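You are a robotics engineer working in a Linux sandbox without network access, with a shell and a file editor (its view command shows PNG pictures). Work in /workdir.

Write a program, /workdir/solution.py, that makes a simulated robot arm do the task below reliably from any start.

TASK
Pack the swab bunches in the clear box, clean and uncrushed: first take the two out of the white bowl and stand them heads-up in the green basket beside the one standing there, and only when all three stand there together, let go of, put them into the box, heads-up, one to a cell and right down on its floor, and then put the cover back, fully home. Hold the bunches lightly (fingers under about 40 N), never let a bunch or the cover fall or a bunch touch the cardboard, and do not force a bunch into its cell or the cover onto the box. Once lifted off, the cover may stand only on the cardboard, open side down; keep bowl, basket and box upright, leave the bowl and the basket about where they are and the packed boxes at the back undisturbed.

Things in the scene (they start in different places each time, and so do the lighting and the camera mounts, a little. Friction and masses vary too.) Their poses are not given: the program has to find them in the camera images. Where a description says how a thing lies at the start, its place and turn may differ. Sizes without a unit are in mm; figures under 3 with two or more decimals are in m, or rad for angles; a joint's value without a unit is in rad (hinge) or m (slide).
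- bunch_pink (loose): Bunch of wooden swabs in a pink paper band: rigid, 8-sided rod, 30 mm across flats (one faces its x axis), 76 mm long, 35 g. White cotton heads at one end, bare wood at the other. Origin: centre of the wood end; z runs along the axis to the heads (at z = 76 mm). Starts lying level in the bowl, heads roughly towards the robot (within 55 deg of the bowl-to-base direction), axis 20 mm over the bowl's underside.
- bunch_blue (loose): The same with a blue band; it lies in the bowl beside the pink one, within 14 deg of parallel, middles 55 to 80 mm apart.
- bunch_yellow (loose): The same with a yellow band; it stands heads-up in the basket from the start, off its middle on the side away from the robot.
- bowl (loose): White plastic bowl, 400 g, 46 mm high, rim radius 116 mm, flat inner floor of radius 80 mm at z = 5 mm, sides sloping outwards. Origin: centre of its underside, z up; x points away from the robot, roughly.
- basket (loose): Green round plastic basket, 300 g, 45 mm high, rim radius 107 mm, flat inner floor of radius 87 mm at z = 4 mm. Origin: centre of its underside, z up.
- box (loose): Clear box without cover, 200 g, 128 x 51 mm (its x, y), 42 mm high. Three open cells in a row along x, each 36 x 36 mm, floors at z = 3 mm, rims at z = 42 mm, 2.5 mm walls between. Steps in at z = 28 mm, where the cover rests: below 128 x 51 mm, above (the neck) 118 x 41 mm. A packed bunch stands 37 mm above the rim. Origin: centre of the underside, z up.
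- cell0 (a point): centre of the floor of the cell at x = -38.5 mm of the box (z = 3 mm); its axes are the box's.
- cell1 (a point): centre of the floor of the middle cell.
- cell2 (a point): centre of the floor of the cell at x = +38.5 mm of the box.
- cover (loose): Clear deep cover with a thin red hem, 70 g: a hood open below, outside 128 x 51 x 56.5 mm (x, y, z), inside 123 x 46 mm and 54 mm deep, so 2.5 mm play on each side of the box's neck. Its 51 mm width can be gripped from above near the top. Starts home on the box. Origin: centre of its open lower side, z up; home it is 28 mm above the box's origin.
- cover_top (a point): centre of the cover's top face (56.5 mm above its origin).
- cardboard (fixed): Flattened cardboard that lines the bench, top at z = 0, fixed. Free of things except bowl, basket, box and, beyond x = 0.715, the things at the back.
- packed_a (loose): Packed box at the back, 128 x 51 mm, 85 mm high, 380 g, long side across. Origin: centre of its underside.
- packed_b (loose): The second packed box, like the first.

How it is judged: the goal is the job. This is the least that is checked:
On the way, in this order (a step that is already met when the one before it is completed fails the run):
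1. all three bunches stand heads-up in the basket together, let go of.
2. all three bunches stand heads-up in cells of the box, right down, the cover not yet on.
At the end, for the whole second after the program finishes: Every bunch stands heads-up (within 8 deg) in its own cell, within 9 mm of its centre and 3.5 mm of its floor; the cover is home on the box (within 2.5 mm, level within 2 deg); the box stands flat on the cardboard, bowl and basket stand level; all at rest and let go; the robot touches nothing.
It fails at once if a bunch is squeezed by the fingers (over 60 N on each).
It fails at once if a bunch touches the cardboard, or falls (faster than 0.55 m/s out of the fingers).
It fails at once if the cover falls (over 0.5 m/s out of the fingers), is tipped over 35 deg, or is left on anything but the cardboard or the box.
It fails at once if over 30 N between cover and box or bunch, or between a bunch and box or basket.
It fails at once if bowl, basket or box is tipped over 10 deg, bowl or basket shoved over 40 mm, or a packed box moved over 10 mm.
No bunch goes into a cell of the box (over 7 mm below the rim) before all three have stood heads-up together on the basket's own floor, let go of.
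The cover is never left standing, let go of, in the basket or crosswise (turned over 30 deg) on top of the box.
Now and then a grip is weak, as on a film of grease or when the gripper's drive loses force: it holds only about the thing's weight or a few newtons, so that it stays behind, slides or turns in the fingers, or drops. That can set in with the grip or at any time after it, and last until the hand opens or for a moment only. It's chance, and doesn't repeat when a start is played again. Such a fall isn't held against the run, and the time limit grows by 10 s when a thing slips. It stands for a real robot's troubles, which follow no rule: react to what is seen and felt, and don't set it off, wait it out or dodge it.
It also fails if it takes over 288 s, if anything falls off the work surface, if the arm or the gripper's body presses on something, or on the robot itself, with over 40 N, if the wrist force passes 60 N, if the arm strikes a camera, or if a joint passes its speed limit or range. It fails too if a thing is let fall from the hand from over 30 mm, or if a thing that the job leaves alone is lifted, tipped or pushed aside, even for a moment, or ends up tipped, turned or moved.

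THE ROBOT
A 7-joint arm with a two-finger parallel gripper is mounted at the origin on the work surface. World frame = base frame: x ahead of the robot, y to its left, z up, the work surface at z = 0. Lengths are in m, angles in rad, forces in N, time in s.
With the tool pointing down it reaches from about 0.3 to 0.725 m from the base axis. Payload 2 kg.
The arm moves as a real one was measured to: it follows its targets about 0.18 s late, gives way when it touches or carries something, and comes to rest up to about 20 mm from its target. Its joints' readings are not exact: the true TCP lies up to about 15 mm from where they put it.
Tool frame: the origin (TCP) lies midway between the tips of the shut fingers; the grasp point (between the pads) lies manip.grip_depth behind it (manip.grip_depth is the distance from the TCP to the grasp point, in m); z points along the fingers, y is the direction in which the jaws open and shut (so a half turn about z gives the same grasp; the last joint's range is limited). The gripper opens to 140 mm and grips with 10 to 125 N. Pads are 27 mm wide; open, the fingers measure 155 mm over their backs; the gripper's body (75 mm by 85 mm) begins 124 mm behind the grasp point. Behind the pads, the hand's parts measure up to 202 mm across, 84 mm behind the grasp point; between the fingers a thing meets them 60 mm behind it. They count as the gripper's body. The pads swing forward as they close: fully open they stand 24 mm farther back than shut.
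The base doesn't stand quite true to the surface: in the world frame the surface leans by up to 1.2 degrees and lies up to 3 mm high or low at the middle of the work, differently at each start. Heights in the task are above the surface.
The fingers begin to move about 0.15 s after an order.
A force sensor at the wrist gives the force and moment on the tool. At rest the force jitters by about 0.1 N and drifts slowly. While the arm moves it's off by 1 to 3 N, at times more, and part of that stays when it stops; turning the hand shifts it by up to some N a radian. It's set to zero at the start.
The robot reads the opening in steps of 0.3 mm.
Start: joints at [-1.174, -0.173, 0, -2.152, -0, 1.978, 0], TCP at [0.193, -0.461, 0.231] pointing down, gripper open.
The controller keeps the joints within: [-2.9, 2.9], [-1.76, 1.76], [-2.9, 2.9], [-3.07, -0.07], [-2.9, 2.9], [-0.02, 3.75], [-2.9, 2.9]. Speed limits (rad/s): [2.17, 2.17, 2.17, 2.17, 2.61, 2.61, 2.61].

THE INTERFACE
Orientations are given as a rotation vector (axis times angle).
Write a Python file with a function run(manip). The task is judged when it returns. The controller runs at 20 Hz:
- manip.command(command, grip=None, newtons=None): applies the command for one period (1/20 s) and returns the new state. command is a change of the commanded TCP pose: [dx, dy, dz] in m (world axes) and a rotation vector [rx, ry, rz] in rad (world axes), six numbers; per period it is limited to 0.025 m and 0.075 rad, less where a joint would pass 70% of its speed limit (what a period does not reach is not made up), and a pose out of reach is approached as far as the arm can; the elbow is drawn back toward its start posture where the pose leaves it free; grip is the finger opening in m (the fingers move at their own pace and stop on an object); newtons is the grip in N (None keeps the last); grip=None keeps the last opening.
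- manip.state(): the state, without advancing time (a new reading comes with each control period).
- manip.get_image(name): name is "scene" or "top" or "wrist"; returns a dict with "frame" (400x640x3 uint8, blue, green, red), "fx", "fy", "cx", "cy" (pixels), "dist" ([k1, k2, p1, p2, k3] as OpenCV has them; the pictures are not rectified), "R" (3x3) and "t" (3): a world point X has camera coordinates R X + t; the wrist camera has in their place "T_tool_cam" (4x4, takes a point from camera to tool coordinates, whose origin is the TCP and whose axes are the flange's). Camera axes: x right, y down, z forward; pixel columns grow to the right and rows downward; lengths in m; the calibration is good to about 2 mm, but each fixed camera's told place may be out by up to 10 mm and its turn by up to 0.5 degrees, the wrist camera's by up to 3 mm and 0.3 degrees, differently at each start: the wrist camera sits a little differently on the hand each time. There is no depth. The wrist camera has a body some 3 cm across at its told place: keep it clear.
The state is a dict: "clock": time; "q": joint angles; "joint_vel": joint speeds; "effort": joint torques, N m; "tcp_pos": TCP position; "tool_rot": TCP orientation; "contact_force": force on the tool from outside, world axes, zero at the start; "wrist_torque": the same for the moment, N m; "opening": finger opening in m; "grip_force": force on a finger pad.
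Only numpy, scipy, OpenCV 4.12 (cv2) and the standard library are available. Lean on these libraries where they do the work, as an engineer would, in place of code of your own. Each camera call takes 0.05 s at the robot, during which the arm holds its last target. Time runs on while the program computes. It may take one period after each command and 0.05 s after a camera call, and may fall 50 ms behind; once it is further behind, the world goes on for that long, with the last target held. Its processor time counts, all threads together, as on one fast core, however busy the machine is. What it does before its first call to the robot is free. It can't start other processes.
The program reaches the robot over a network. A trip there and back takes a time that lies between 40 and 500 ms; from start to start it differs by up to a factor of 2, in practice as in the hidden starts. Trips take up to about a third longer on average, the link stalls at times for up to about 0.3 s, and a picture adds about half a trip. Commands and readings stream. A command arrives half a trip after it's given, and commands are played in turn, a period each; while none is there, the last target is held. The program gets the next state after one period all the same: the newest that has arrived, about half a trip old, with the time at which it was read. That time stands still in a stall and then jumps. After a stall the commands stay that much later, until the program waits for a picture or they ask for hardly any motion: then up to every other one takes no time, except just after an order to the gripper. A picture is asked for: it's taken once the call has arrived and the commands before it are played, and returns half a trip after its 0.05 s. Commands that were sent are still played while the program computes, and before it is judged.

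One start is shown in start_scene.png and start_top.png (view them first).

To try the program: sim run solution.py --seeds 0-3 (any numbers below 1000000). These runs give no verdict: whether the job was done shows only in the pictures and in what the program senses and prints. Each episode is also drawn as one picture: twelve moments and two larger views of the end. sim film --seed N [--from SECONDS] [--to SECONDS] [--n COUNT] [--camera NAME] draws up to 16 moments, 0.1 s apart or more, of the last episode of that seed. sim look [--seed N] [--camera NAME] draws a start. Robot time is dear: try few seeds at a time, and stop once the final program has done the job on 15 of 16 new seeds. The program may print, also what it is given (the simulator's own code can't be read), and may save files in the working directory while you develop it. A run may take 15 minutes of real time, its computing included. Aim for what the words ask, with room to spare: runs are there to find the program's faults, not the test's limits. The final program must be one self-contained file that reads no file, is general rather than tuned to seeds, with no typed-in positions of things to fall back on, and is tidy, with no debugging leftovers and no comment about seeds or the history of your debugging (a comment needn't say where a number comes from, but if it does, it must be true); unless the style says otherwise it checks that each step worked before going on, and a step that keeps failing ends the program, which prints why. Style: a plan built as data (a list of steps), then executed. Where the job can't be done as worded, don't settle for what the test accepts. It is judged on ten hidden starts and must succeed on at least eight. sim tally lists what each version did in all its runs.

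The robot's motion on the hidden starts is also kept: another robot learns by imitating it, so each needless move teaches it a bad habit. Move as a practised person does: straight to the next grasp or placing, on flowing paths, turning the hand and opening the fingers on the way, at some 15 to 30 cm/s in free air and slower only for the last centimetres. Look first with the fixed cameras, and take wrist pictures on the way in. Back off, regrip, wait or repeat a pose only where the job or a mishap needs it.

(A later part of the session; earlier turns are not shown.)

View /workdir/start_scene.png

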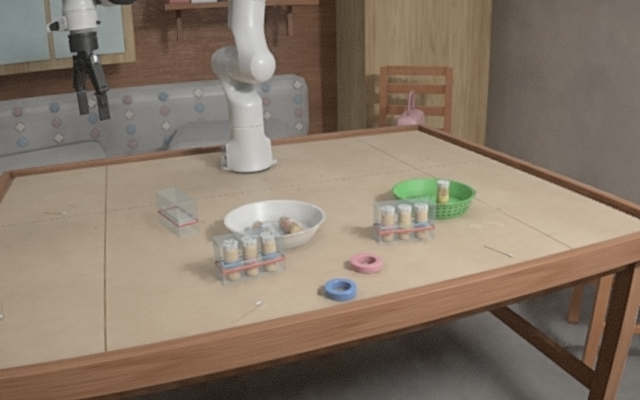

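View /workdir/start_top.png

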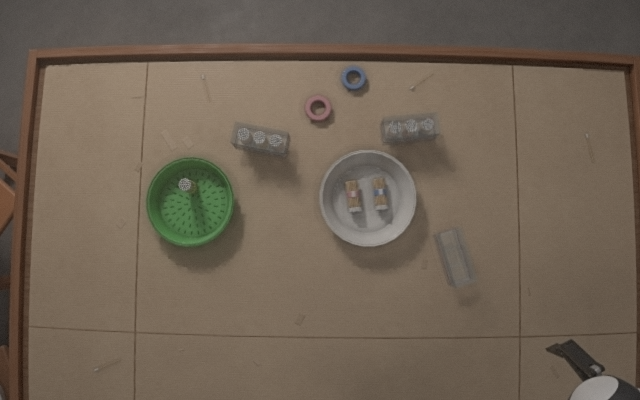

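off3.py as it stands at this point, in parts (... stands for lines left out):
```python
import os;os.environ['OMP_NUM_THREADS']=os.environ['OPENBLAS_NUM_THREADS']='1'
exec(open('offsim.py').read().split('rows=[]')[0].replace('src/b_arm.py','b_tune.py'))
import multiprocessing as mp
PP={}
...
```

```bash
cd /workdir; cat > v2.py <<'E'
import pickle,cv2,numpy as np
log,ims=pickle.load(open('d/p1.pkl','rb'));I=pickle.load(open('d/p2.pkl','rb'))[1]
def tri(f):
    L=np.log(cv2.GaussianBlur(f.astype(np.float32),(0,0),.6)+4);a=L[...,0]-L[...,2];b=L[...,1]-(L[...,0]+L[...,2])/2
    g=lambda x:cv2.cvtColor(np.clip(x,0,255).astype(np.uint8),8)
    return cv2.resize(np.hstack([f,g(200+a*200),g(128+b*400)]),None,fx=3.3,fy=3.3,interpolation=cv2.INTER_CUBIC)
cv2.imwrite('pics/m.png',np.vstack([tri(I[8][0]['frame'][0:110,480:640]),tri(ims[27][1]['frame'][120:280,400:560]),tri(I[6][0]['frame'][50:130,0:160]),tri(I[8][0]['frame'][190:270,180:340])]))
E
python3 v2.py
```

View /workdir/pics/m.png

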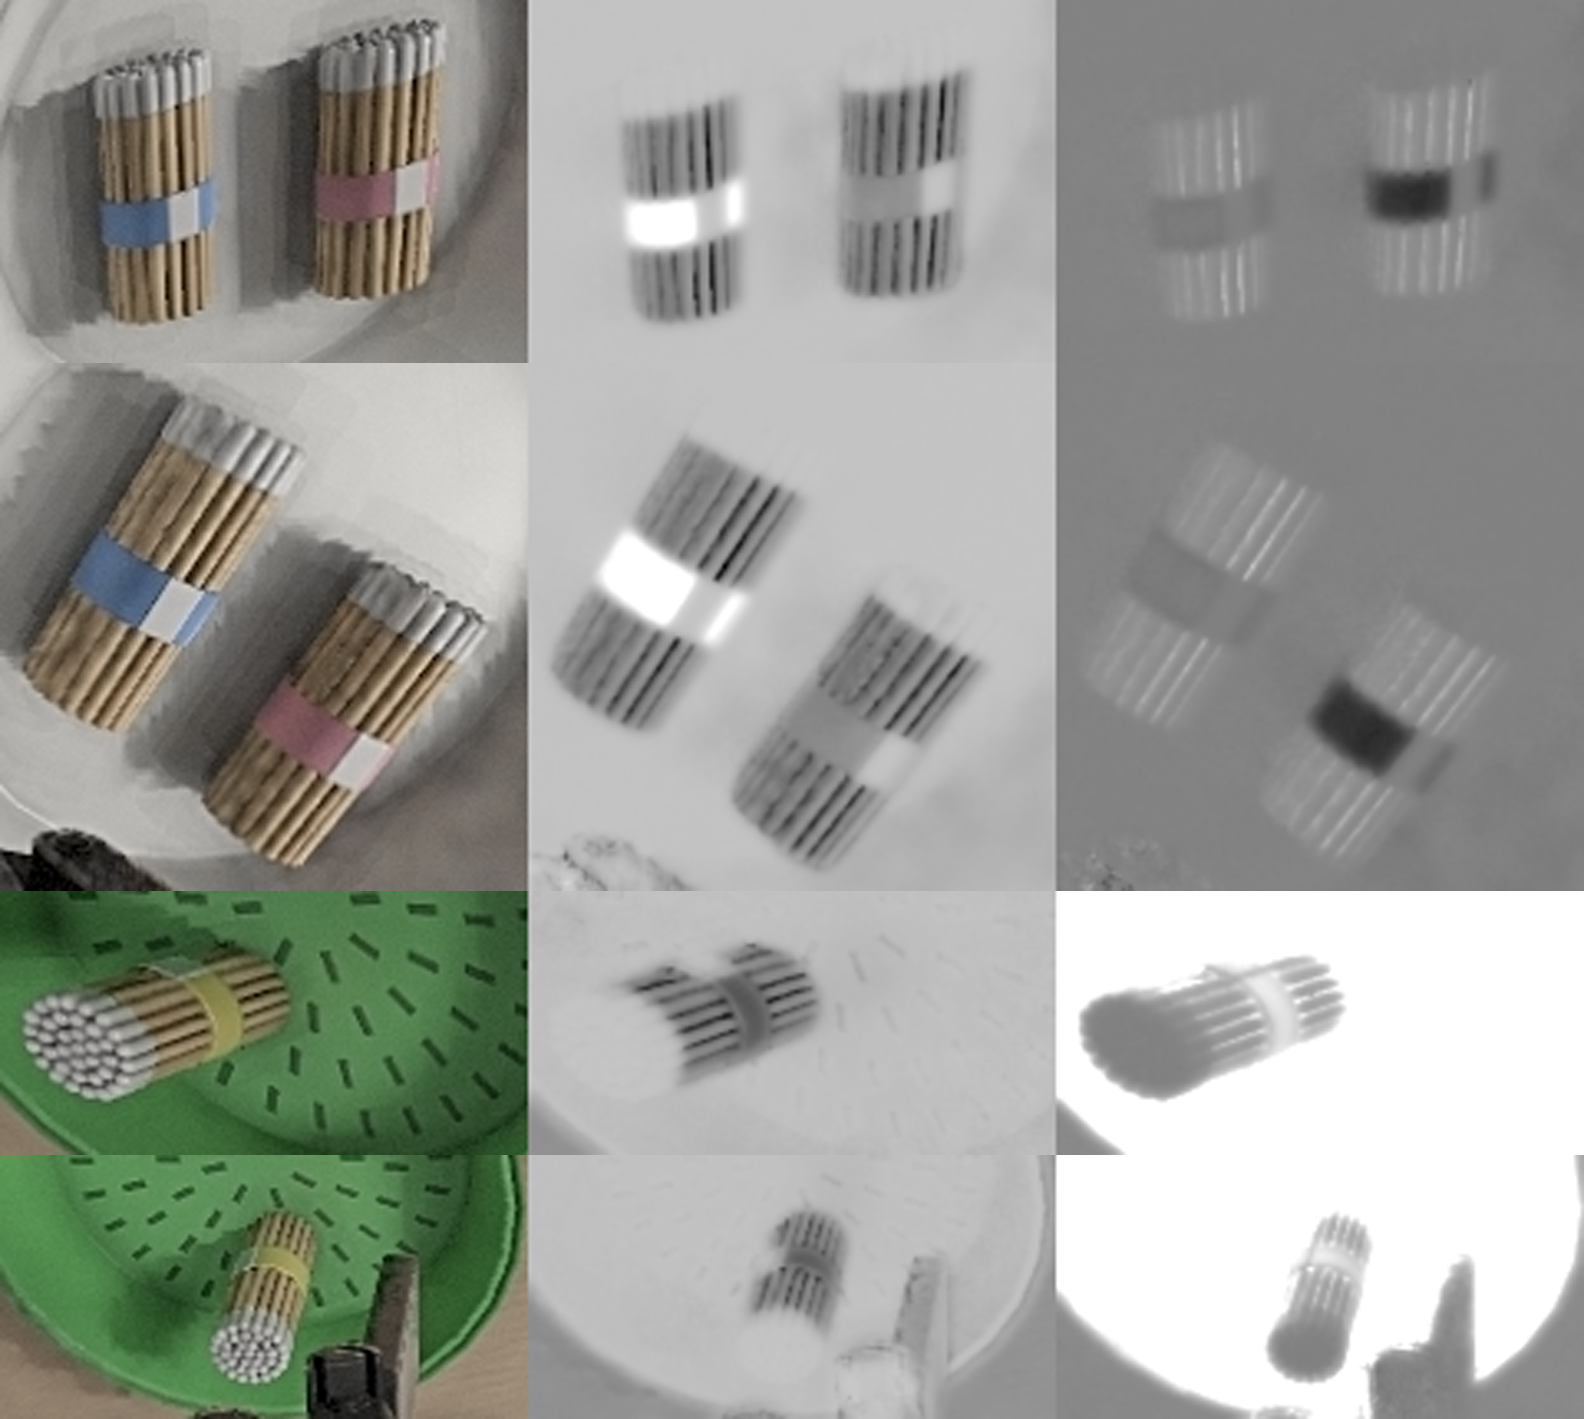

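```bash
cd /workdir; python3 - <<'E'
s=open('src/b_arm.py').read()
s=s.replace("""        self.speed += 0.6 * (change / PERIOD - self.speed)
""","""        speed_up = 0.7 * (change / PERIOD - self.speed)
        self.speed += speed_up
""").replace("""        torque = 0.9 * FRICTION * self.sliding + 0.6 * damping @ self.speed
        step = twist(self.sent, kinematics(q + np.linalg.solve(stiffness, torque))[0])
""","""        torque = (0.95 * FRICTION * self.sliding + 0.55 * damping @ self.speed
                  + INERTIA @ speed_up / PERIOD)
        stride = q + np.linalg.solve(stiffness, torque) - self.q_sent
        self.q_sent = self.q_sent + stride / max(1.0, np.abs(stride / Q_STEP).max() / 1.25)
        step = twist(self.sent, kinematics(self.q_sent)[0])
""").replace("change / 0.001, -0.6, 0.6","change / 0.0006, -0.5, 0.5").replace("0.25 * servo","0.2 * servo").replace("pace < 0.09","pace < 0.12").replace("goals[:-2]","goals[:-3]").replace("maxlen=9","maxlen=12").replace("""        self.sliding = np.zeros""","""        self.q_sent = self.q                    # the same, with the lead that drives the joints
        self.sliding = np.zeros""").replace("""0.72, 0.31])
""","""0.72, 0.31])
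INERTIA = np.diag([1.5, 2.4, 1.35, 1.15, 0.12, 0.1, 0.05])
INERTIA[0, 2] = INERTIA[2, 0] = 1.15
INERTIA[1, 3] = INERTIA[3, 1] = -1.2
""")
open('src/b_arm.py','w').write(s)
E
cat > src/c_vision.py <<'E'
# ---------------------------------------------------------------- the things (metres)

BUNCH_LENGTH, BUNCH_RADIUS = 0.076, 0.015
BAND, HEADS_FROM = (0.025, 0.039), 0.063        # as seen along a bunch, from its wood end
BOWL_FLOOR, BOWL_RADIUS = 0.005, 0.116
BASKET_FLOOR, BASKET_RADIUS = 0.004, 0.107
BOX_HALF, NECK_HALF = np.array([0.064, 0.0255]), np.array([0.059, 0.0205])
CELL_FLOOR, BOX_STEP, BOX_RIM, CELL_PITCH = 0.003, 0.028, 0.042, 0.0385
COVER_HEIGHT, HEM = 0.0565, 0.002
BACK = 0.715                                    # the things to be left alone stand beyond this x
PAD_HALF_WIDTH, PAD_THICKNESS = 0.0135, 0.0075


def ring(radius, z, count=20):
    angles = np.linspace(0, 2 * np.pi, count, endpoint=False)
    return np.column_stack([radius * np.cos(angles), radius * np.sin(angles), np.full(count, z)])


def rectangle(half, z):
    return np.array([[sx * half[0], sy * half[1], z]
                     for sx, sy in ((1, 1), (-1, 1), (-1, -1), (1, -1))])


def block(half, bottom, top):
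    return np.vstack([rectangle(half, bottom), rectangle(half, top)])


BUNCH_HULL = np.vstack([ring(BUNCH_RADIUS, 0, 12), ring(BUNCH_RADIUS, BUNCH_LENGTH, 12)])
BOWL_HULL = np.vstack([ring(0.083, 0), ring(BOWL_RADIUS, 0.046)])
BASKET_HULL = np.vstack([ring(0.089, 0), ring(BASKET_RADIUS, 0.045)])
BOX_HULL = np.vstack([block(BOX_HALF, 0, BOX_STEP), rectangle(NECK_HALF, BOX_RIM)])
COVER_HULL = block(BOX_HALF, 0, COVER_HEIGHT)
SHUT_BOX_HULL = block(BOX_HALF, 0, BOX_STEP + COVER_HEIGHT)


def tip_setback(opening):
    """How far behind the TCP the fingertips stand: they swing on links 0.1 m long."""
    return 0.1 * (1 - np.sqrt(1 - (opening / 0.2 - 0.049) ** 2))


def hand_hulls(opening):
    """Convex pieces of the gripper in the tool frame, as they show in the wrist picture."""
    tip, inner = -tip_setback(opening), opening / 2

    def section(half_width, y0, y1, z):
        return [(x, y, z) for x in (-half_width, half_width) for y in (y0, y1)]
    pad = section(PAD_HALF_WIDTH, inner, inner + PAD_THICKNESS, tip) \
        + section(PAD_HALF_WIDTH, inner, inner + PAD_THICKNESS, tip - 0.066)
    links = section(0.018, inner + 0.002, inner + 0.036, tip - 0.06) \
        + section(0.02, 0.006, 0.066, -0.15)
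    palm = section(0.038, -0.04, 0.04, -0.143) + section(0.038, -0.04, 0.04, -0.16)
    return [np.array(part) * (1, side, 1) for part in (pad, links) for side in (1, -1)] \
        + [np.array(palm)]


# ---------------------------------------------------------------- pictures

# Picture layers. All but DARK are colour ratios against the cardboard, which shadows
# hardly change: COOL is high on clear plastic and white, WARM on wood, PALE on the
# cotton heads, GREEN on the basket and RED on the cover's hem.
COOL, WARM, PALE, GREEN, RED, DARK = range(6)
STEP, RIDGE = (-1, 0, 1), (-0.5, 1, -0.5)       # taps across an edge, from outside to inside


class Lens:
    """A camera's intrinsics, and its colour balance taken from a picture of mostly cardboard."""

    def __init__(self, shot):
        self.K = np.array([[shot["fx"], 0, shot["cx"]], [0, shot["fy"], shot["cy"]], [0, 0, 1]])
        self.maps = cv2.initUndistortRectifyMap(self.K, np.array(shot["dist"]), None, self.K,
                                                shot["frame"].shape[1::-1], cv2.CV_32FC1)
        self.balance = np.zeros(3, np.float32)
        cool, green, dark = (np.median(c[100:, 100:-100]) for c in self.ratios(shot["frame"]))
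        self.balance = np.float32([cool, green, dark])

    def ratios(self, frame):
        image = cv2.remap(frame, *self.maps, cv2.INTER_LINEAR, borderMode=cv2.BORDER_REPLICATE)
        b, g, r = cv2.split(cv2.log(cv2.GaussianBlur(np.float32(image), (3, 3), 0.6) + 4))
        return b - r - self.balance[0], g - (b + r) / 2 - self.balance[1], -g - self.balance[2]


class View:
    """One undistorted picture as layers, with the camera's pose."""

    def __init__(self, lens, frame, eye):
        self.K, self.eye, self.from_world = lens.K, eye, inverse(eye)
        cool, green, dark = lens.ratios(frame)
        smooth = cv2.morphologyEx(cool, cv2.MORPH_CLOSE, np.ones((3, 3), np.uint8))
        self.layers = np.stack([cool, np.clip(-smooth, -0.3, 0.4),
                                np.clip(smooth, -0.1, 0.3) - 0.6 * np.clip(green, 0, 0.5),
                                green, -green, dark])
        self.hidden = np.zeros(cool.shape, np.uint8)
        self.hidden[:3] = self.hidden[-3:] = self.hidden[:, :3] = self.hidden[:, -3:] = 1

    def project(self, points):
        seen = apply(self.from_world, points) @ self.K.T
        return seen[:, :2] / np.maximum(seen[:, 2:], 0.01)

    def on_plane(self, pixel, z):
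        ray = self.eye[:3, :3] @ np.linalg.solve(self.K, [pixel[0], pixel[1], 1])
        return self.eye[:3, 3] + ray * (z - self.eye[2, 3]) / ray[2]

    def cover(self, hulls, margin=3):
        """Mask of the pixels that the convex bodies take up."""
        mask = np.zeros_like(self.hidden)
        for hull in hulls:
            corners = cv2.convexHull(np.int32(np.round(self.project(hull).clip(-5000, 5000))))
            cv2.fillConvexPoly(mask, corners, 1)
            cv2.polylines(mask, [corners], True, 1, max(1, 2 * margin))
        return mask

    def plan_view(self, layer, z):
        """A layer laid out on the bench grid at height z."""
        pixels = np.float32(self.project(GRID.reshape(-1, 3) + z * UP)).reshape(*GRID.shape[:2], 2)
        return cv2.remap(layer, pixels, None, cv2.INTER_LINEAR)


# ---------------------------------------------------------------- edge models
# A model is a function of the camera's place in the thing's own frame. It returns the edge
# points to look for, one row each: point, tangent, inward direction, taps, layer, contrast.

def edge_rows(points, tangents, inward, layer, contrast, taps=STEP):
    parts = (points, tangents, inward, taps, [layer, contrast])
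    return np.hstack([np.broadcast_to(p, (len(points), np.shape(p)[-1])) for p in parts])


def line_edge(a, b, inward, layer, contrast, taps=STEP, spacing=0.005):
    a, b = np.asarray(a), np.asarray(b)
    count = max(1, round(norm(b - a) / spacing))
    points = a + np.outer((np.arange(count) + 0.5) / count, b - a)
    return edge_rows(points, (b - a) / norm(b - a), inward, layer, contrast, taps)


def loop_edge(corners, layer, contrast, taps=STEP, spacing=0.005):
    centre = corners.mean(axis=0)
    return np.vstack([line_edge(a, b, centre - (a + b) / 2, layer, contrast, taps, spacing)
                      for a, b in zip(corners, np.roll(corners, -1, axis=0))])


def outline(hull, eye, layer, contrast, spacing=0.005):
    """The silhouette of a convex body."""
    axis = hull.mean(axis=0) - eye
    across = np.linalg.svd(axis[None])[2][1:]
    flat = (hull - eye) @ across.T / ((hull - eye) @ axis)[:, None]
    order = cv2.convexHull(np.float32(flat), returnPoints=False).ravel()
    return loop_edge(hull[order], layer, contrast, spacing=spacing)


def bowl_model(eye):
    return outline(BOWL_HULL, eye, COOL, 0.15, 0.01)


def basket_model(eye):
    return outline(BASKET_HULL, eye, GREEN, 0.25, 0.01)


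def hem_edge(z):
    return loop_edge(rectangle(BOX_HALF, z + HEM), RED, 0.02, RIDGE)


def shut_box_model(eye):
    return np.vstack([outline(SHUT_BOX_HULL, eye, COOL, 0.05), hem_edge(BOX_STEP)])


def cover_model(eye):
    return np.vstack([outline(COVER_HULL, eye, COOL, 0.05), hem_edge(0)])


def open_box_model(eye):
    return outline(BOX_HULL, eye, COOL, 0.05, 0.004)


def bunch_model(eye, band=True, heads=True):
    """`band`: the band differs from the wood in hue; `heads`: they differ from the ground."""
    facing = heading(eye)
    half = np.arccos(min(BUNCH_RADIUS / max(norm(eye[:2]), 1e-6), 0.95))

    def arc(z, near, inward, layer, radius=BUNCH_RADIUS):
        angles = facing + (0 if near else np.pi) + np.linspace(-1.15, 1.15, 11)
        out = np.column_stack([np.cos(angles), np.sin(angles), np.zeros(11)])
        return edge_rows(radius * out + z * UP, np.cross(UP, out), inward * UP, layer, 0.15)
    rows = [arc(0, eye[2] > 0, 1, WARM), arc(HEADS_FROM, True, -1, WARM)]
    if band:
        rows += [arc(BAND[0], True, -1, WARM), arc(BAND[1], True, 1, WARM)]
    if heads:
        rows.append(arc(BUNCH_LENGTH - 0.002, eye[2] < BUNCH_LENGTH, -1, PALE))
    spans = [(0.002, BAND[0] - 0.002, WARM), (BAND[1] + 0.002, HEADS_FROM - 0.002, WARM)]
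    if heads:
        spans.append((HEADS_FROM + 0.002, BUNCH_LENGTH - 0.003, PALE))
    for side in (level(facing + half), level(facing - half)):
        rows += [line_edge(BUNCH_RADIUS * side + z0 * UP, BUNCH_RADIUS * side + z1 * UP,
                           -side, layer, 0.15, spacing=0.003) for z0, z1, layer in spans]
    return np.vstack(rows)


def fingertip_edges(opening):
    """The outlines of the two pads in the tool frame, seen from the wrist camera."""
    w, z, rows = PAD_HALF_WIDTH, -tip_setback(opening), []
    for side in (1, -1):
        inner, outer = side * opening / 2, side * (opening / 2 + PAD_THICKNESS)
        corners = np.array([(-w, outer, z - 0.02), (-w, outer, z), (-w, inner, z),
                            (w, inner, z), (w, inner, z - 0.02)])
        inside = np.array([0, inner, z - 0.02])
        rows += [line_edge(a, b, inside - (a + b) / 2, DARK, 0.2, spacing=0.002)
                 for a, b in zip(corners, corners[1:])]
    return np.vstack(rows)


# ---------------------------------------------------------------- fitting a model to a picture

Fit = namedtuple("Fit", "pose quality")         # quality: share of the visible edges found


def _in_picture(view, rows, T):
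    """Pixels and inward unit normals of the edge points."""
    points = apply(T, rows[:, :3])
    pixels = view.project(points)
    along, inward = (view.project(points + 1e-3 * rows[:, k:k + 3] @ T[:3, :3].T) - pixels
                     for k in (3, 6))
    normals = along[:, ::-1] * (1, -1) / (np.linalg.norm(along, axis=1, keepdims=True) + 1e-9)
    return pixels, normals * np.where((normals * inward).sum(axis=1, keepdims=True) < 0, -1, 1)


def _nearest(image, pixels):
    height, width = image.shape[-2:]
    return (np.int32(pixels[..., 1] + 0.5).clip(0, height - 1),
            np.int32(pixels[..., 0] + 0.5).clip(0, width - 1))


def best_shift(view, model, T, reach, hidden):
    """Slide the model over the picture by up to `reach`; its best pose and mean response."""
    rows = model(apply(inverse(T), view.eye[:3, 3]))
    pixels, normals = _in_picture(view, rows, T)
    centre = apply(T, rows[:, :3].mean(axis=0))
    steps = int(reach * view.K[0, 0] / norm(centre - view.eye[:3, 3]) / 2)
    shifts = 2.0 * np.mgrid[-steps:steps + 1, -steps:steps + 1].reshape(2, -1).T
    layer, places = np.int32(rows[:, 12]), pixels + shifts[:, None]
    response = sum(rows[:, 9 + k] * view.layers[(layer, *_nearest(hidden, places + d * normals))]
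                   for k, d in enumerate((-2, 0, 2)))
    seen = hidden[_nearest(hidden, places)] == 0
    score = ((response / rows[:, 13]).clip(-0.5, 1.2) * seen).sum(axis=1) \
        / np.maximum(seen.sum(axis=1), 0.6 * len(rows))
    spot = view.project(centre[None])[0] + shifts[score.argmax()]
    return Fit(shifted(T, view.on_plane(spot, centre[2]) - centre), score.max())


def _find_edges(view, rows, T, span, hidden):
    """For each visible edge point, the best place for it within `span` pixels."""
    pixels, normals = _in_picture(view, rows, T)
    offsets = np.arange(-span - 2, span + 2.1, 0.5)
    places = np.float32(pixels[:, None] + offsets[:, None] * normals[:, None])
    seen = ~hidden[_nearest(hidden, places[:, 2 * span:2 * span + 9])].any(axis=1)
    profile = np.zeros(places.shape[:2], np.float32)
    for layer in np.unique(rows[:, 12]):
        mine = rows[:, 12] == layer
        profile[mine] = cv2.remap(view.layers[int(layer)], places[mine], None, cv2.INTER_LINEAR,
                                  borderMode=cv2.BORDER_REPLICATE)
    response = (rows[:, 9:10] * profile[:, :-6] + rows[:, 10:11] * profile[:, 3:-3]
                + rows[:, 11:12] * profile[:, 6:]) / rows[:, 13:14]
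    offsets, index = offsets[3:-3], np.arange(len(rows))
    peak = (response.clip(None, 3) * (1 - 0.4 * (offsets / span) ** 2)).argmax(axis=1)
    peak = peak.clip(1, len(offsets) - 2)
    for _ in range(2):
        peak += np.sign(response[index, peak + 1] - response[index, peak - 1]).astype(int) \
            * (np.maximum(response[index, peak + 1], response[index, peak - 1])
               > response[index, peak])
        peak = peak.clip(1, len(offsets) - 2)
    before, top, after = (response[index, peak + k] for k in (-1, 0, 1))
    found = seen & (top > 0.45) & (top >= before) & (top >= after)
    offset = offsets[peak] + 0.25 * (after - before) / np.maximum(2 * top - before - after, 1e-6)
    return seen, found, pixels + offset[:, None] * normals, normals


def fit(view, model, guess, spread, reach=0.0, hide=()):
    """Pose of a thing from its edges.

    `spread` says how far the guess may be out along and about the thing's own axes,
    `reach` how far to search the picture first, `hide` which bodies stand in front of it.
    """
    hidden = view.hidden | view.cover(hide) if len(hide) else view.hidden
    start = best_shift(view, model, guess, reach, hidden).pose if reach else guess
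    spread, x = np.array(spread), np.zeros(6)

    def at(x):
        return start @ pose(x[:3] * spread[:3], x[3:] * spread[3:])
    for span in (4, 3, 2):
        rows = model(apply(inverse(at(x)), view.eye[:3, 3]))
        seen, found, spots, normals = _find_edges(view, rows, at(x), span, hidden)
        if found.sum() < 10:
            return Fit(guess, 0.0)
        points, spots, normals = rows[found, :3], spots[found], normals[found]
        weight = 1 / (0.3 * np.sqrt(len(points) / 8))

        def misfit(x):
            return ((view.project(apply(at(x), points)) - spots) * normals).sum(axis=1)

        def residuals(x):
            pixels = misfit(x)
            return np.concatenate([weight * pixels / (1 + (pixels / (0.3 * span)) ** 2) ** 0.35, x])
        x = least_squares(residuals, x, method="lm", xtol=1e-3, ftol=3e-3, max_nfev=35).x
    return Fit(at(x), (np.abs(misfit(x)) < 1.0).sum() / max(seen.sum(), 0.35 * len(rows)))


E
cat > src/d_survey.py <<'E'
# ---------------------------------------------------------------- the top camera's survey

GRID_STEP = 0.005
GRID = np.stack([*np.mgrid[0.15:0.95:GRID_STEP, -0.65:0.65:GRID_STEP], np.zeros((160, 260))], -1)
ON_BENCH = (0.01, 0.01, 0.001, 0.002, 0.002, 0.1)       # spread of a thing that stands flat
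COLOURS = ("pink", "blue", "yellow")


def lying(middle, yaw):
    """Pose of a bunch that lies with its heads toward `yaw`; its y axis is level."""
    return upright(middle, yaw) @ pose(rotvec=(0, np.pi / 2, 0)) @ pose(-BUNCH_LENGTH / 2 * UP)


def middle_of(bunch):
    return apply(bunch, BUNCH_LENGTH / 2 * UP)


def stands(bunch):
    return bunch[2, 2] > np.cos(0.2)


def match_shape(image, half, yaw=None):
    """How well a disc (no yaw) or a rectangle with a bare border fits at each grid point."""
    x, y = GRID_STEP * np.mgrid[-28:29, -28:29]
    if yaw is None:
        outside = np.hypot(x, y) - half
    else:
        c, s = np.cos(yaw), np.sin(yaw)
        outside = np.maximum(abs(c * x + s * y) - half[0], abs(c * y - s * x) - half[1])
    inside, border = outside < 0, (outside > 0.004) & (outside < 0.018)
    return cv2.filter2D(np.float32(image), -1,
                        np.float32(inside / inside.sum() - 0.7 * border / border.sum()))


def peak_of(scores):
    return np.unravel_index(scores.argmax(), scores.shape)


def find_dishes(view):
    """Poses of the bowl and the basket."""
    green = view.layers[GREEN] > 0.2
    found = []
    for name, mask, radius, model in (
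            ("bowl", (view.layers[COOL] > 0.15) & ~green, BOWL_RADIUS, bowl_model),
            ("basket", green, BASKET_RADIUS, basket_model)):
        spot = GRID[peak_of(match_shape(view.plan_view(np.float32(mask), 0.045), radius))]
        result = fit(view, model, pose(spot), ON_BENCH)
        if result.quality < 0.4:
            raise GiveUp(f"the top camera does not show the {name}")
        found.append(result.pose)
    return found


def find_boxes(view, hide, count):
    """Rough poses of the `count` clearest box-sized things."""
    clear = (view.layers[COOL] / 0.12).clip(0, 1) * (1 - view.cover(hide, 2))
    image, yaws = view.plan_view(np.float32(clear), 0.045), np.radians(np.arange(-90, 90, 7.5))
    scores = np.stack([match_shape(image, BOX_HALF + 0.004, yaw) for yaw in yaws])
    found = []
    for _ in range(count):
        k, i, j = peak_of(scores)
        if scores[k, i, j] > 0.45:
            found.append(upright(GRID[i, j], yaws[k]))
        scores[:, np.linalg.norm(GRID - GRID[i, j], axis=-1) < 0.07] = 0
    return found


def floor_under(spot, bowl, basket):
    for dish, radius, floor in ((bowl, BOWL_RADIUS, BOWL_FLOOR),
                                (basket, BASKET_RADIUS, BASKET_FLOOR)):
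        if norm(spot[:2] - dish[:2, 3]) < radius:
            return floor
    return 0.0


def band_colour(view, bunch):
    eye = apply(inverse(bunch), view.eye[:3, 3])
    points = [BUNCH_RADIUS * level(heading(eye) + a) + np.mean(BAND) * UP
              for a in np.linspace(-1, 1, 9)]
    where = _nearest(view.hidden, view.project(apply(bunch, points)))
    return np.sort(view.layers[COOL][where])[-3], np.sort(view.layers[RED][where])[-3]


def find_bunches(view, bowl, basket, hide):
    """Poses of the bunches that lie or stand outside the bodies in `hide`, best first."""
    layers, hidden = view.layers, view.hidden | view.cover(hide, 2)
    in_bowl = view.cover([apply(bowl, BOWL_HULL)], 2)
    free = np.ones_like(hidden) - (hidden | in_bowl)
    marks = (layers[WARM] > 0.1) | (cv2.erode(np.uint8(layers[PALE] > 0.17) & free,
                                              np.ones((5, 5), np.uint8)) > 0)
    _, _, stats, centres = cv2.connectedComponentsWithStats(np.uint8(marks & (hidden == 0)))
    found = []
    for area, centre in zip(stats[1:, cv2.CC_STAT_AREA], centres[1:]):
        spot = view.on_plane(centre, 0.03)
        if not (8 <= area <= 600 and 0.15 < spot[0] < 0.8 and abs(spot[1]) < 0.6):
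            continue
        floor = floor_under(spot, bowl, basket)

        def model(eye, heads=floor != BOWL_FLOOR):
            return bunch_model(eye, heads=heads)
        flat = max((best_shift(view, model, lying([*spot[:2], floor + BUNCH_RADIUS], yaw),
                               0.025, hidden) for yaw in np.radians(np.arange(0, 360, 15))),
                   key=lambda f: f.quality)
        found.append(flat._replace(pose=fit(view, model, flat.pose, LYING).pose))
        top = view.on_plane(centre, floor + BUNCH_LENGTH)
        found.append(best_shift(view, heads_model, pose([*top[:2], floor]), 0.015, hidden))
    kept = []
    for result in sorted(found, key=lambda f: -f.quality):
        if all(norm(middle_of(result.pose) - middle_of(k.pose)) > 0.04 for k in kept):
            kept.append(result)
    return kept


def heads_model(eye):
    """A standing bunch from far above: a pale disc."""
    return loop_edge(ring(BUNCH_RADIUS, BUNCH_LENGTH - 0.003, 24), PALE, 0.18)


LYING = (0.001, 0.01, 0.01, 0.15, 0.01, 0.001)
E
cat > dev.py <<'E'
import glob,pickle,time
exec(''.join(open(f).read() for f in sorted(glob.glob('/workdir/src/[a-d]_*.py'))))
np.set_printoptions(precision=4,suppress=True,linewidth=200)
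def fixed_eye(s):
    T=np.eye(4);T[:3,:3]=s['R'];T[:3,3]=s['t'];return inverse(T)
def overlay(lens,frame,view,items,crop=None,k=3):
    im=cv2.resize(cv2.remap(frame,*lens.maps,1),None,fx=k,fy=k,interpolation=cv2.INTER_CUBIC)
    im=np.uint8(np.clip(im*1.35,0,255))
    cs,_=cv2.findContours(cv2.resize(view.hidden,None,fx=k,fy=k,interpolation=0),1,1);cv2.drawContours(im,cs,-1,(255,255,0),1)
    for model,T in items:
        rows=model(apply(inverse(T),view.eye[:3,3]));seen,found,spots,_=_find_edges(view,rows,T,2,view.hidden)
        for p,f,s in zip(view.project(apply(T,rows[:,:3])),found,spots):
            cv2.circle(im,tuple(np.int32(((p+.5)*k-.5)*4)),5,(255,0,0) if f and norm(s-p)<1 else (0,0,255),-1,cv2.LINE_AA,2)
    if crop: im=im[crop[1]*k:crop[3]*k,crop[0]*k:crop[2]*k]
    return im
def sheet(ims,n,fn='pics/m.png'):
    ims=list(ims)+[np.zeros_like(ims[0])]*(-len(ims)%n)
    cv2.imwrite(fn,np.vstack([np.hstack(ims[i:i+n]) for i in range(0,len(ims),n)]))
E
cat > t1.py <<'E'
exec(open('dev.py').read())
O=[];F=[]
for f in sorted(glob.glob('d/s*.pkl')):
    s,im=pickle.load(open(f,'rb'));t=time.process_time()
    L=Lens(im['top']);v=View(L,im['top']['frame'],fixed_eye(im['top']))
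    bowl,basket=find_dishes(v);hide=[apply(bowl,BOWL_HULL),apply(basket,BASKET_HULL)]
    B=sorted(find_boxes(v,hide,3),key=lambda T:T[0,3]);r=fit(v,shut_box_model,B[0],ON_BENCH,.012,hide)
    U=find_bunches(v,bowl,basket,[apply(T,SHUT_BOX_HULL) for T in [r.pose]+B[1:]])
    print(f[3:5],bowl[:2,3],basket[:2,3],r.pose[:2,3],round(heading(r.pose[:,0]),2),round(r.quality,2),[T[:2,3].round(2).tolist() for T in B[1:]],[(round(float(u.quality),2),int(stands(u.pose)),round(float(heading(u.pose[:,2])),1)) for u in U],round(time.process_time()-t,2))
    O.append(overlay(L,im['top']['frame'],v,[(bowl_model,bowl),(basket_model,basket),(shut_box_model,r.pose)]+[(heads_model if stands(u.pose) else bunch_model,u.pose) for u in U[:3]],(100,100,520,330),2))
    L=Lens(im['wrist']);E=im['wrist']['T_tool_cam'];v=View(L,im['wrist']['frame'],E);rows=fingertip_edges(s['opening'])
    rows[:,:3]-=E[:3,3];r=fit(v,lambda e:rows,pose(E[:3,3]),[.003]*3+[.004]*3,.007)
    T=r.pose@pose(-E[:3,3]);F.append(twist(np.eye(4),T))
    if f[3:5]=='00':
        E2=inverse(T)@E;v=View(L,im['wrist']['frame'],E2);v.hidden|=v.cover(hand_hulls(.14));W=[overlay(L,im['wrist']['frame'],v,[(lambda e:fingertip_edges(.14),np.eye(4))],(80,190,600,400))]
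        log,ims=pickle.load(open('d/p1.pkl','rb'))
        for i in (4,28):
            v=View(L,ims[i][1]['frame'],E2);o=ims[i][3]['opening'];v.hidden|=v.cover(hand_hulls(o));W.append(overlay(L,ims[i][1]['frame'],v,[(lambda e:fingertip_edges(o),np.eye(4))],(80,190,600,400)))
    print('   ',F[-1]*1e3,r.quality,L.balance)
print(np.mean(F,0)*1e3,np.std(F,0)*1e3)
sheet(O[:6],2);sheet(W,1,'pics/m2.png')
E
timeout 300 python3 t1.py
```

View /workdir/pics/m.png

View /workdir/pics/m2.png

```text
00 [0.5579 0.356 ] [ 0.6326 -0.0251] [ 0.4789 -0.2337] -0.0 0.51 [[0.74, 0.25], [0.78, -0.21]] [(1.13, 1, 0.0), (0.38, 1, 0.0)] 0.23
    [ 3.3938 -0.9328 -0.9914  0.4473  0.1163  1.1337] 0.6447368421052632 [-0.2688  0.0218 -4.8314]
01 [ 0.5837 -0.0005] [0.4771 0.3888] [ 0.5126 -0.1925] 0.32 0.4 [[0.7, 0.24], [0.76, -0.18]] [(1.12, 1, 0.0), (0.99, 0, 0.1), (0.45, 1, 0.0)] 0.28
    [ 2.4325  1.8315 -0.5648  1.03    0.1138  2.2143] 0.6710526315789473 [-0.269   0.024  -4.8129]
02 [0.5444 0.2796] [0.6816 0.0046] [ 0.4988 -0.2345] -0.37 0.53 [[0.76, 0.25], [0.77, -0.18]] [(1.13, 1, 0.0), (0.41, 1, 0.0), (0.17, 0, 2.4)] 0.23
    [ 3.9628 -0.8562 -0.1232  1.8672  0.0092  3.1888] 0.618421052631579 [-0.2891  0.0207 -4.8147]
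03 [0.5301 0.0481] [0.5679 0.3182] [ 0.4917 -0.2032] 0.53 0.44 [[0.72, 0.22], [0.78, -0.2]] [(1.06, 1, 0.0)] 0.18
    [ 1.6457 -0.2383 -1.4197  0.9268  0.3398  1.36  ] 0.631578947368421 [-0.2688  0.0222 -4.8158]
04 [0.5548 0.2407] [ 0.6508 -0.0044] [ 0.4876 -0.1342] 0.37 0.6 [[0.75, 0.25], [0.76, -0.2]] [(1.15, 1, 0.0), (0.38, 1, 0.0)] 0.2
    [ 1.072  -0.3261  2.0502  0.3779 -0.2461  0.5845] 0.631578947368421 [-0.2609  0.0216 -4.8843]
05 [ 0.6478 -0.0496] [0.6049 0.2709] [ 0.4504 -0.2785] 0.21 0.35 [[0.73, -0.25], [0.77, 0.21]] [(1.13, 1, 0.0), (0.35, 1, 0.0)] 0.19
    [-0.179  -0.9507  0.5917  1.472   0.0162  3.6254] 0.6052631578947368 [-0.271   0.0313 -4.821 ]
06 [0.4917 0.3529] [0.5625 0.0963] [ 0.5966 -0.2041] 0.65 0.57 [[0.74, -0.23], [0.77, 0.26]] [(1.09, 1, 0.0)] 0.16
    [ 1.9373 -1.1695 -2.1389  1.0387  0.1287  1.5492] 0.631578947368421 [-0.2597  0.0317 -4.8106]
07 [0.4673 0.0905] [0.4673 0.3612] [ 0.4546 -0.1658] -0.3 0.56 [[0.72, -0.22], [0.74, 0.19]] [(0.98, 1, 0.0), (0.4, 1, 0.0)] 0.2
    [ 1.8429  0.3763 -1.073   0.4541 -0.0977  1.0046] 0.6447368421052632 [-0.2702  0.0211 -4.8555]
08 [0.4448 0.2629] [ 0.55   -0.0272] [ 0.5684 -0.3257] -0.55 0.41 [[0.74, 0.19], [0.76, -0.18]] [(1.1, 1, 0.0)] 0.17
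    [ 2.5688  0.5702 -1.0612  2.4361  0.144   4.042 ] 0.618421052631579 [-0.2728  0.0284 -4.8332]
09 [0.5092 0.0934] [0.4586 0.36  ] [ 0.565  -0.2431] 0.36 0.4 [[0.72, -0.18], [0.73, 0.24]] [(1.11, 1, 0.0)] 0.17
    [ 1.4859 -1.5555 -1.1153  1.1116  0.301   1.6622] 0.631578947368421 [-0.2788  0.0239 -4.8126]
10 [0.4815 0.1944] [0.6502 0.0062] [ 0.5883 -0.1886] 0.34 0.54 [[0.76, -0.2], [0.78, 0.25]] [(1.15, 1, 0.0)] 0.19
    [ 3.3678  1.7356  1.2623  0.4891 -0.347   1.3409] 0.631578947368421 [-0.2694  0.0348 -4.8922]
11 [0.4431 0.3634] [0.5599 0.1106] [ 0.3903 -0.3295] -0.45 0.43 [[0.7, -0.22], [0.74, 0.2]] [(1.17, 1, 0.0)] 0.19
    [ 4.1691 -1.5066  0.5806  2.1544  0.1166  4.3053] 0.6052631578947368 [-0.2671  0.0195 -4.8142]
12 [0.4977 0.021 ] [0.579  0.3093] [ 0.6667 -0.1235] -0.22 0.51 [[0.77, 0.24], [0.8, -0.18]] [(1.16, 1, 0.0), (0.38, 1, 0.0)] 0.21
    [ 0.8927  0.1972 -2.3333  1.2997  0.0094  2.3122] 0.618421052631579 [-0.2686  0.0234 -4.8171]
13 [ 0.5462 -0.078 ] [0.6132 0.2861] [ 0.5531 -0.3153] 0.16 0.4 [[0.75, -0.2], [0.8, 0.26]] [(1.0, 1, 0.0)] 0.15
    [ 1.5705 -1.9986 -1.7994  1.3236  0.2488  2.7767] 0.618421052631579 [-0.264   0.0271 -4.8212]
14 [0.5135 0.0877] [0.4695 0.3585] [ 0.6279 -0.2104] 0.03 0.44 [[0.74, 0.22], [0.76, -0.16]] [(1.12, 1, 0.0), (0.34, 1, 0.0)] 0.18
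    [ 2.9003 -0.7924 -0.7064  0.2848  0.1536  0.9698] 0.618421052631579 [-0.2626  0.027  -4.8083]
15 [0.4957 0.2209] [ 0.5577 -0.124 ] [ 0.4845 -0.3153] 0.02 0.31 [[0.73, 0.2], [0.74, -0.2]] [(1.12, 1, 0.0)] 0.15
    [ 1.5193  2.5738 -2.1507  0.812   0.6288  1.2634] 0.618421052631579 [-0.2654  0.0239 -4.812 ]
16 [ 0.6169 -0.0569] [0.5842 0.286 ] [ 0.5519 -0.3041] -0.49 0.39 [[0.75, 0.21], [0.8, -0.22]] [(1.06, 1, 0.0)] 0.17
    [ 3.2601  0.1627 -1.9213  1.2733  0.1737  2.0303] 0.618421052631579 [-0.261   0.0189 -4.8555]
17 [0.4994 0.2881] [ 0.4936 -0.0344] [ 0.5541 -0.2404] 0.13 0.42 [[0.74, 0.24], [0.76, -0.19]] [(1.09, 1, 0.0)] 0.15
    [ 0.096   0.0524 -2.3978  2.1143  0.3407  3.9649] 0.631578947368421 [-0.2525  0.0173 -4.7933]
18 [ 0.5362 -0.017 ] [0.5868 0.2145] [ 0.4323 -0.3475] -0.11 0.46 [[0.76, -0.18], [0.78, 0.26]] [(1.16, 1, 0.0), (0.33, 1, 0.0)] 0.19
    [ 3.8894 -0.667  -2.3548  2.9369  0.2973  5.0585] 0.6052631578947368 [-0.2483  0.0255 -4.8714]
19 [0.5835 0.1001] [0.4379 0.3015] [ 0.4989 -0.3241] 0.3 0.38 [[0.72, 0.24], [0.78, -0.18]] [(1.0, 1, 0.0), (0.35, 1, 0.0)] 0.21
    [ 2.41    1.2818 -0.2586  2.676   0.02    5.4108] 0.618421052631579 [-0.2647  0.0207 -4.8874]
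20 [ 0.6553 -0.1066] [0.4694 0.2632] [ 0.4885 -0.3799] -0.16 0.56 [[0.72, 0.21], [0.8, -0.26]] [(1.1, 1, 0.0)] 0.18
    [ 2.0484 -0.294  -1.5107  1.949   0.6411  3.1732] 0.618421052631579 [-0.2699  0.0209 -4.823 ]
21 [0.4961 0.2056] [ 0.6392 -0.0878] [ 0.4945 -0.3781] -0.64 0.4 [[0.78, 0.24], [0.8, -0.15]] [(1.11, 1, 0.0)] 0.2
    [ 0.7643 -0.6532 -1.2531  1.5062  0.0272  3.1696] 0.6052631578947368 [-0.2797  0.0234 -4.816 ]
22 [ 0.5689 -0.0832] [0.5514 0.2825] [ 0.6254 -0.2614] 0.27 0.54 [[0.76, -0.18], [0.78, 0.25]] [(1.12, 1, 0.0)] 0.17
    [ 2.4885 -0.8696  0.9564  0.6473 -0.0881  1.3819] 0.618421052631579 [-0.2637  0.025  -4.7565]
23 [0.4748 0.2737] [0.6545 0.0726] [ 0.5259 -0.2237] 0.22 0.46 [[0.71, -0.23], [0.84, 0.27]] [(1.13, 1, 0.0), (0.43, 1, 0.0), (0.22, 0, 2.3)] 0.21
    [ 2.7478 -0.7531 -2.8624  1.4381  0.5122  2.9789] 0.6052631578947368 [-0.2662  0.0272 -4.9108]
[ 2.1786 -0.1993 -0.9414  1.3361  0.1483  2.5209] [1.1524 1.1152 1.2659 0.7366 0.2367 1.3419]
```

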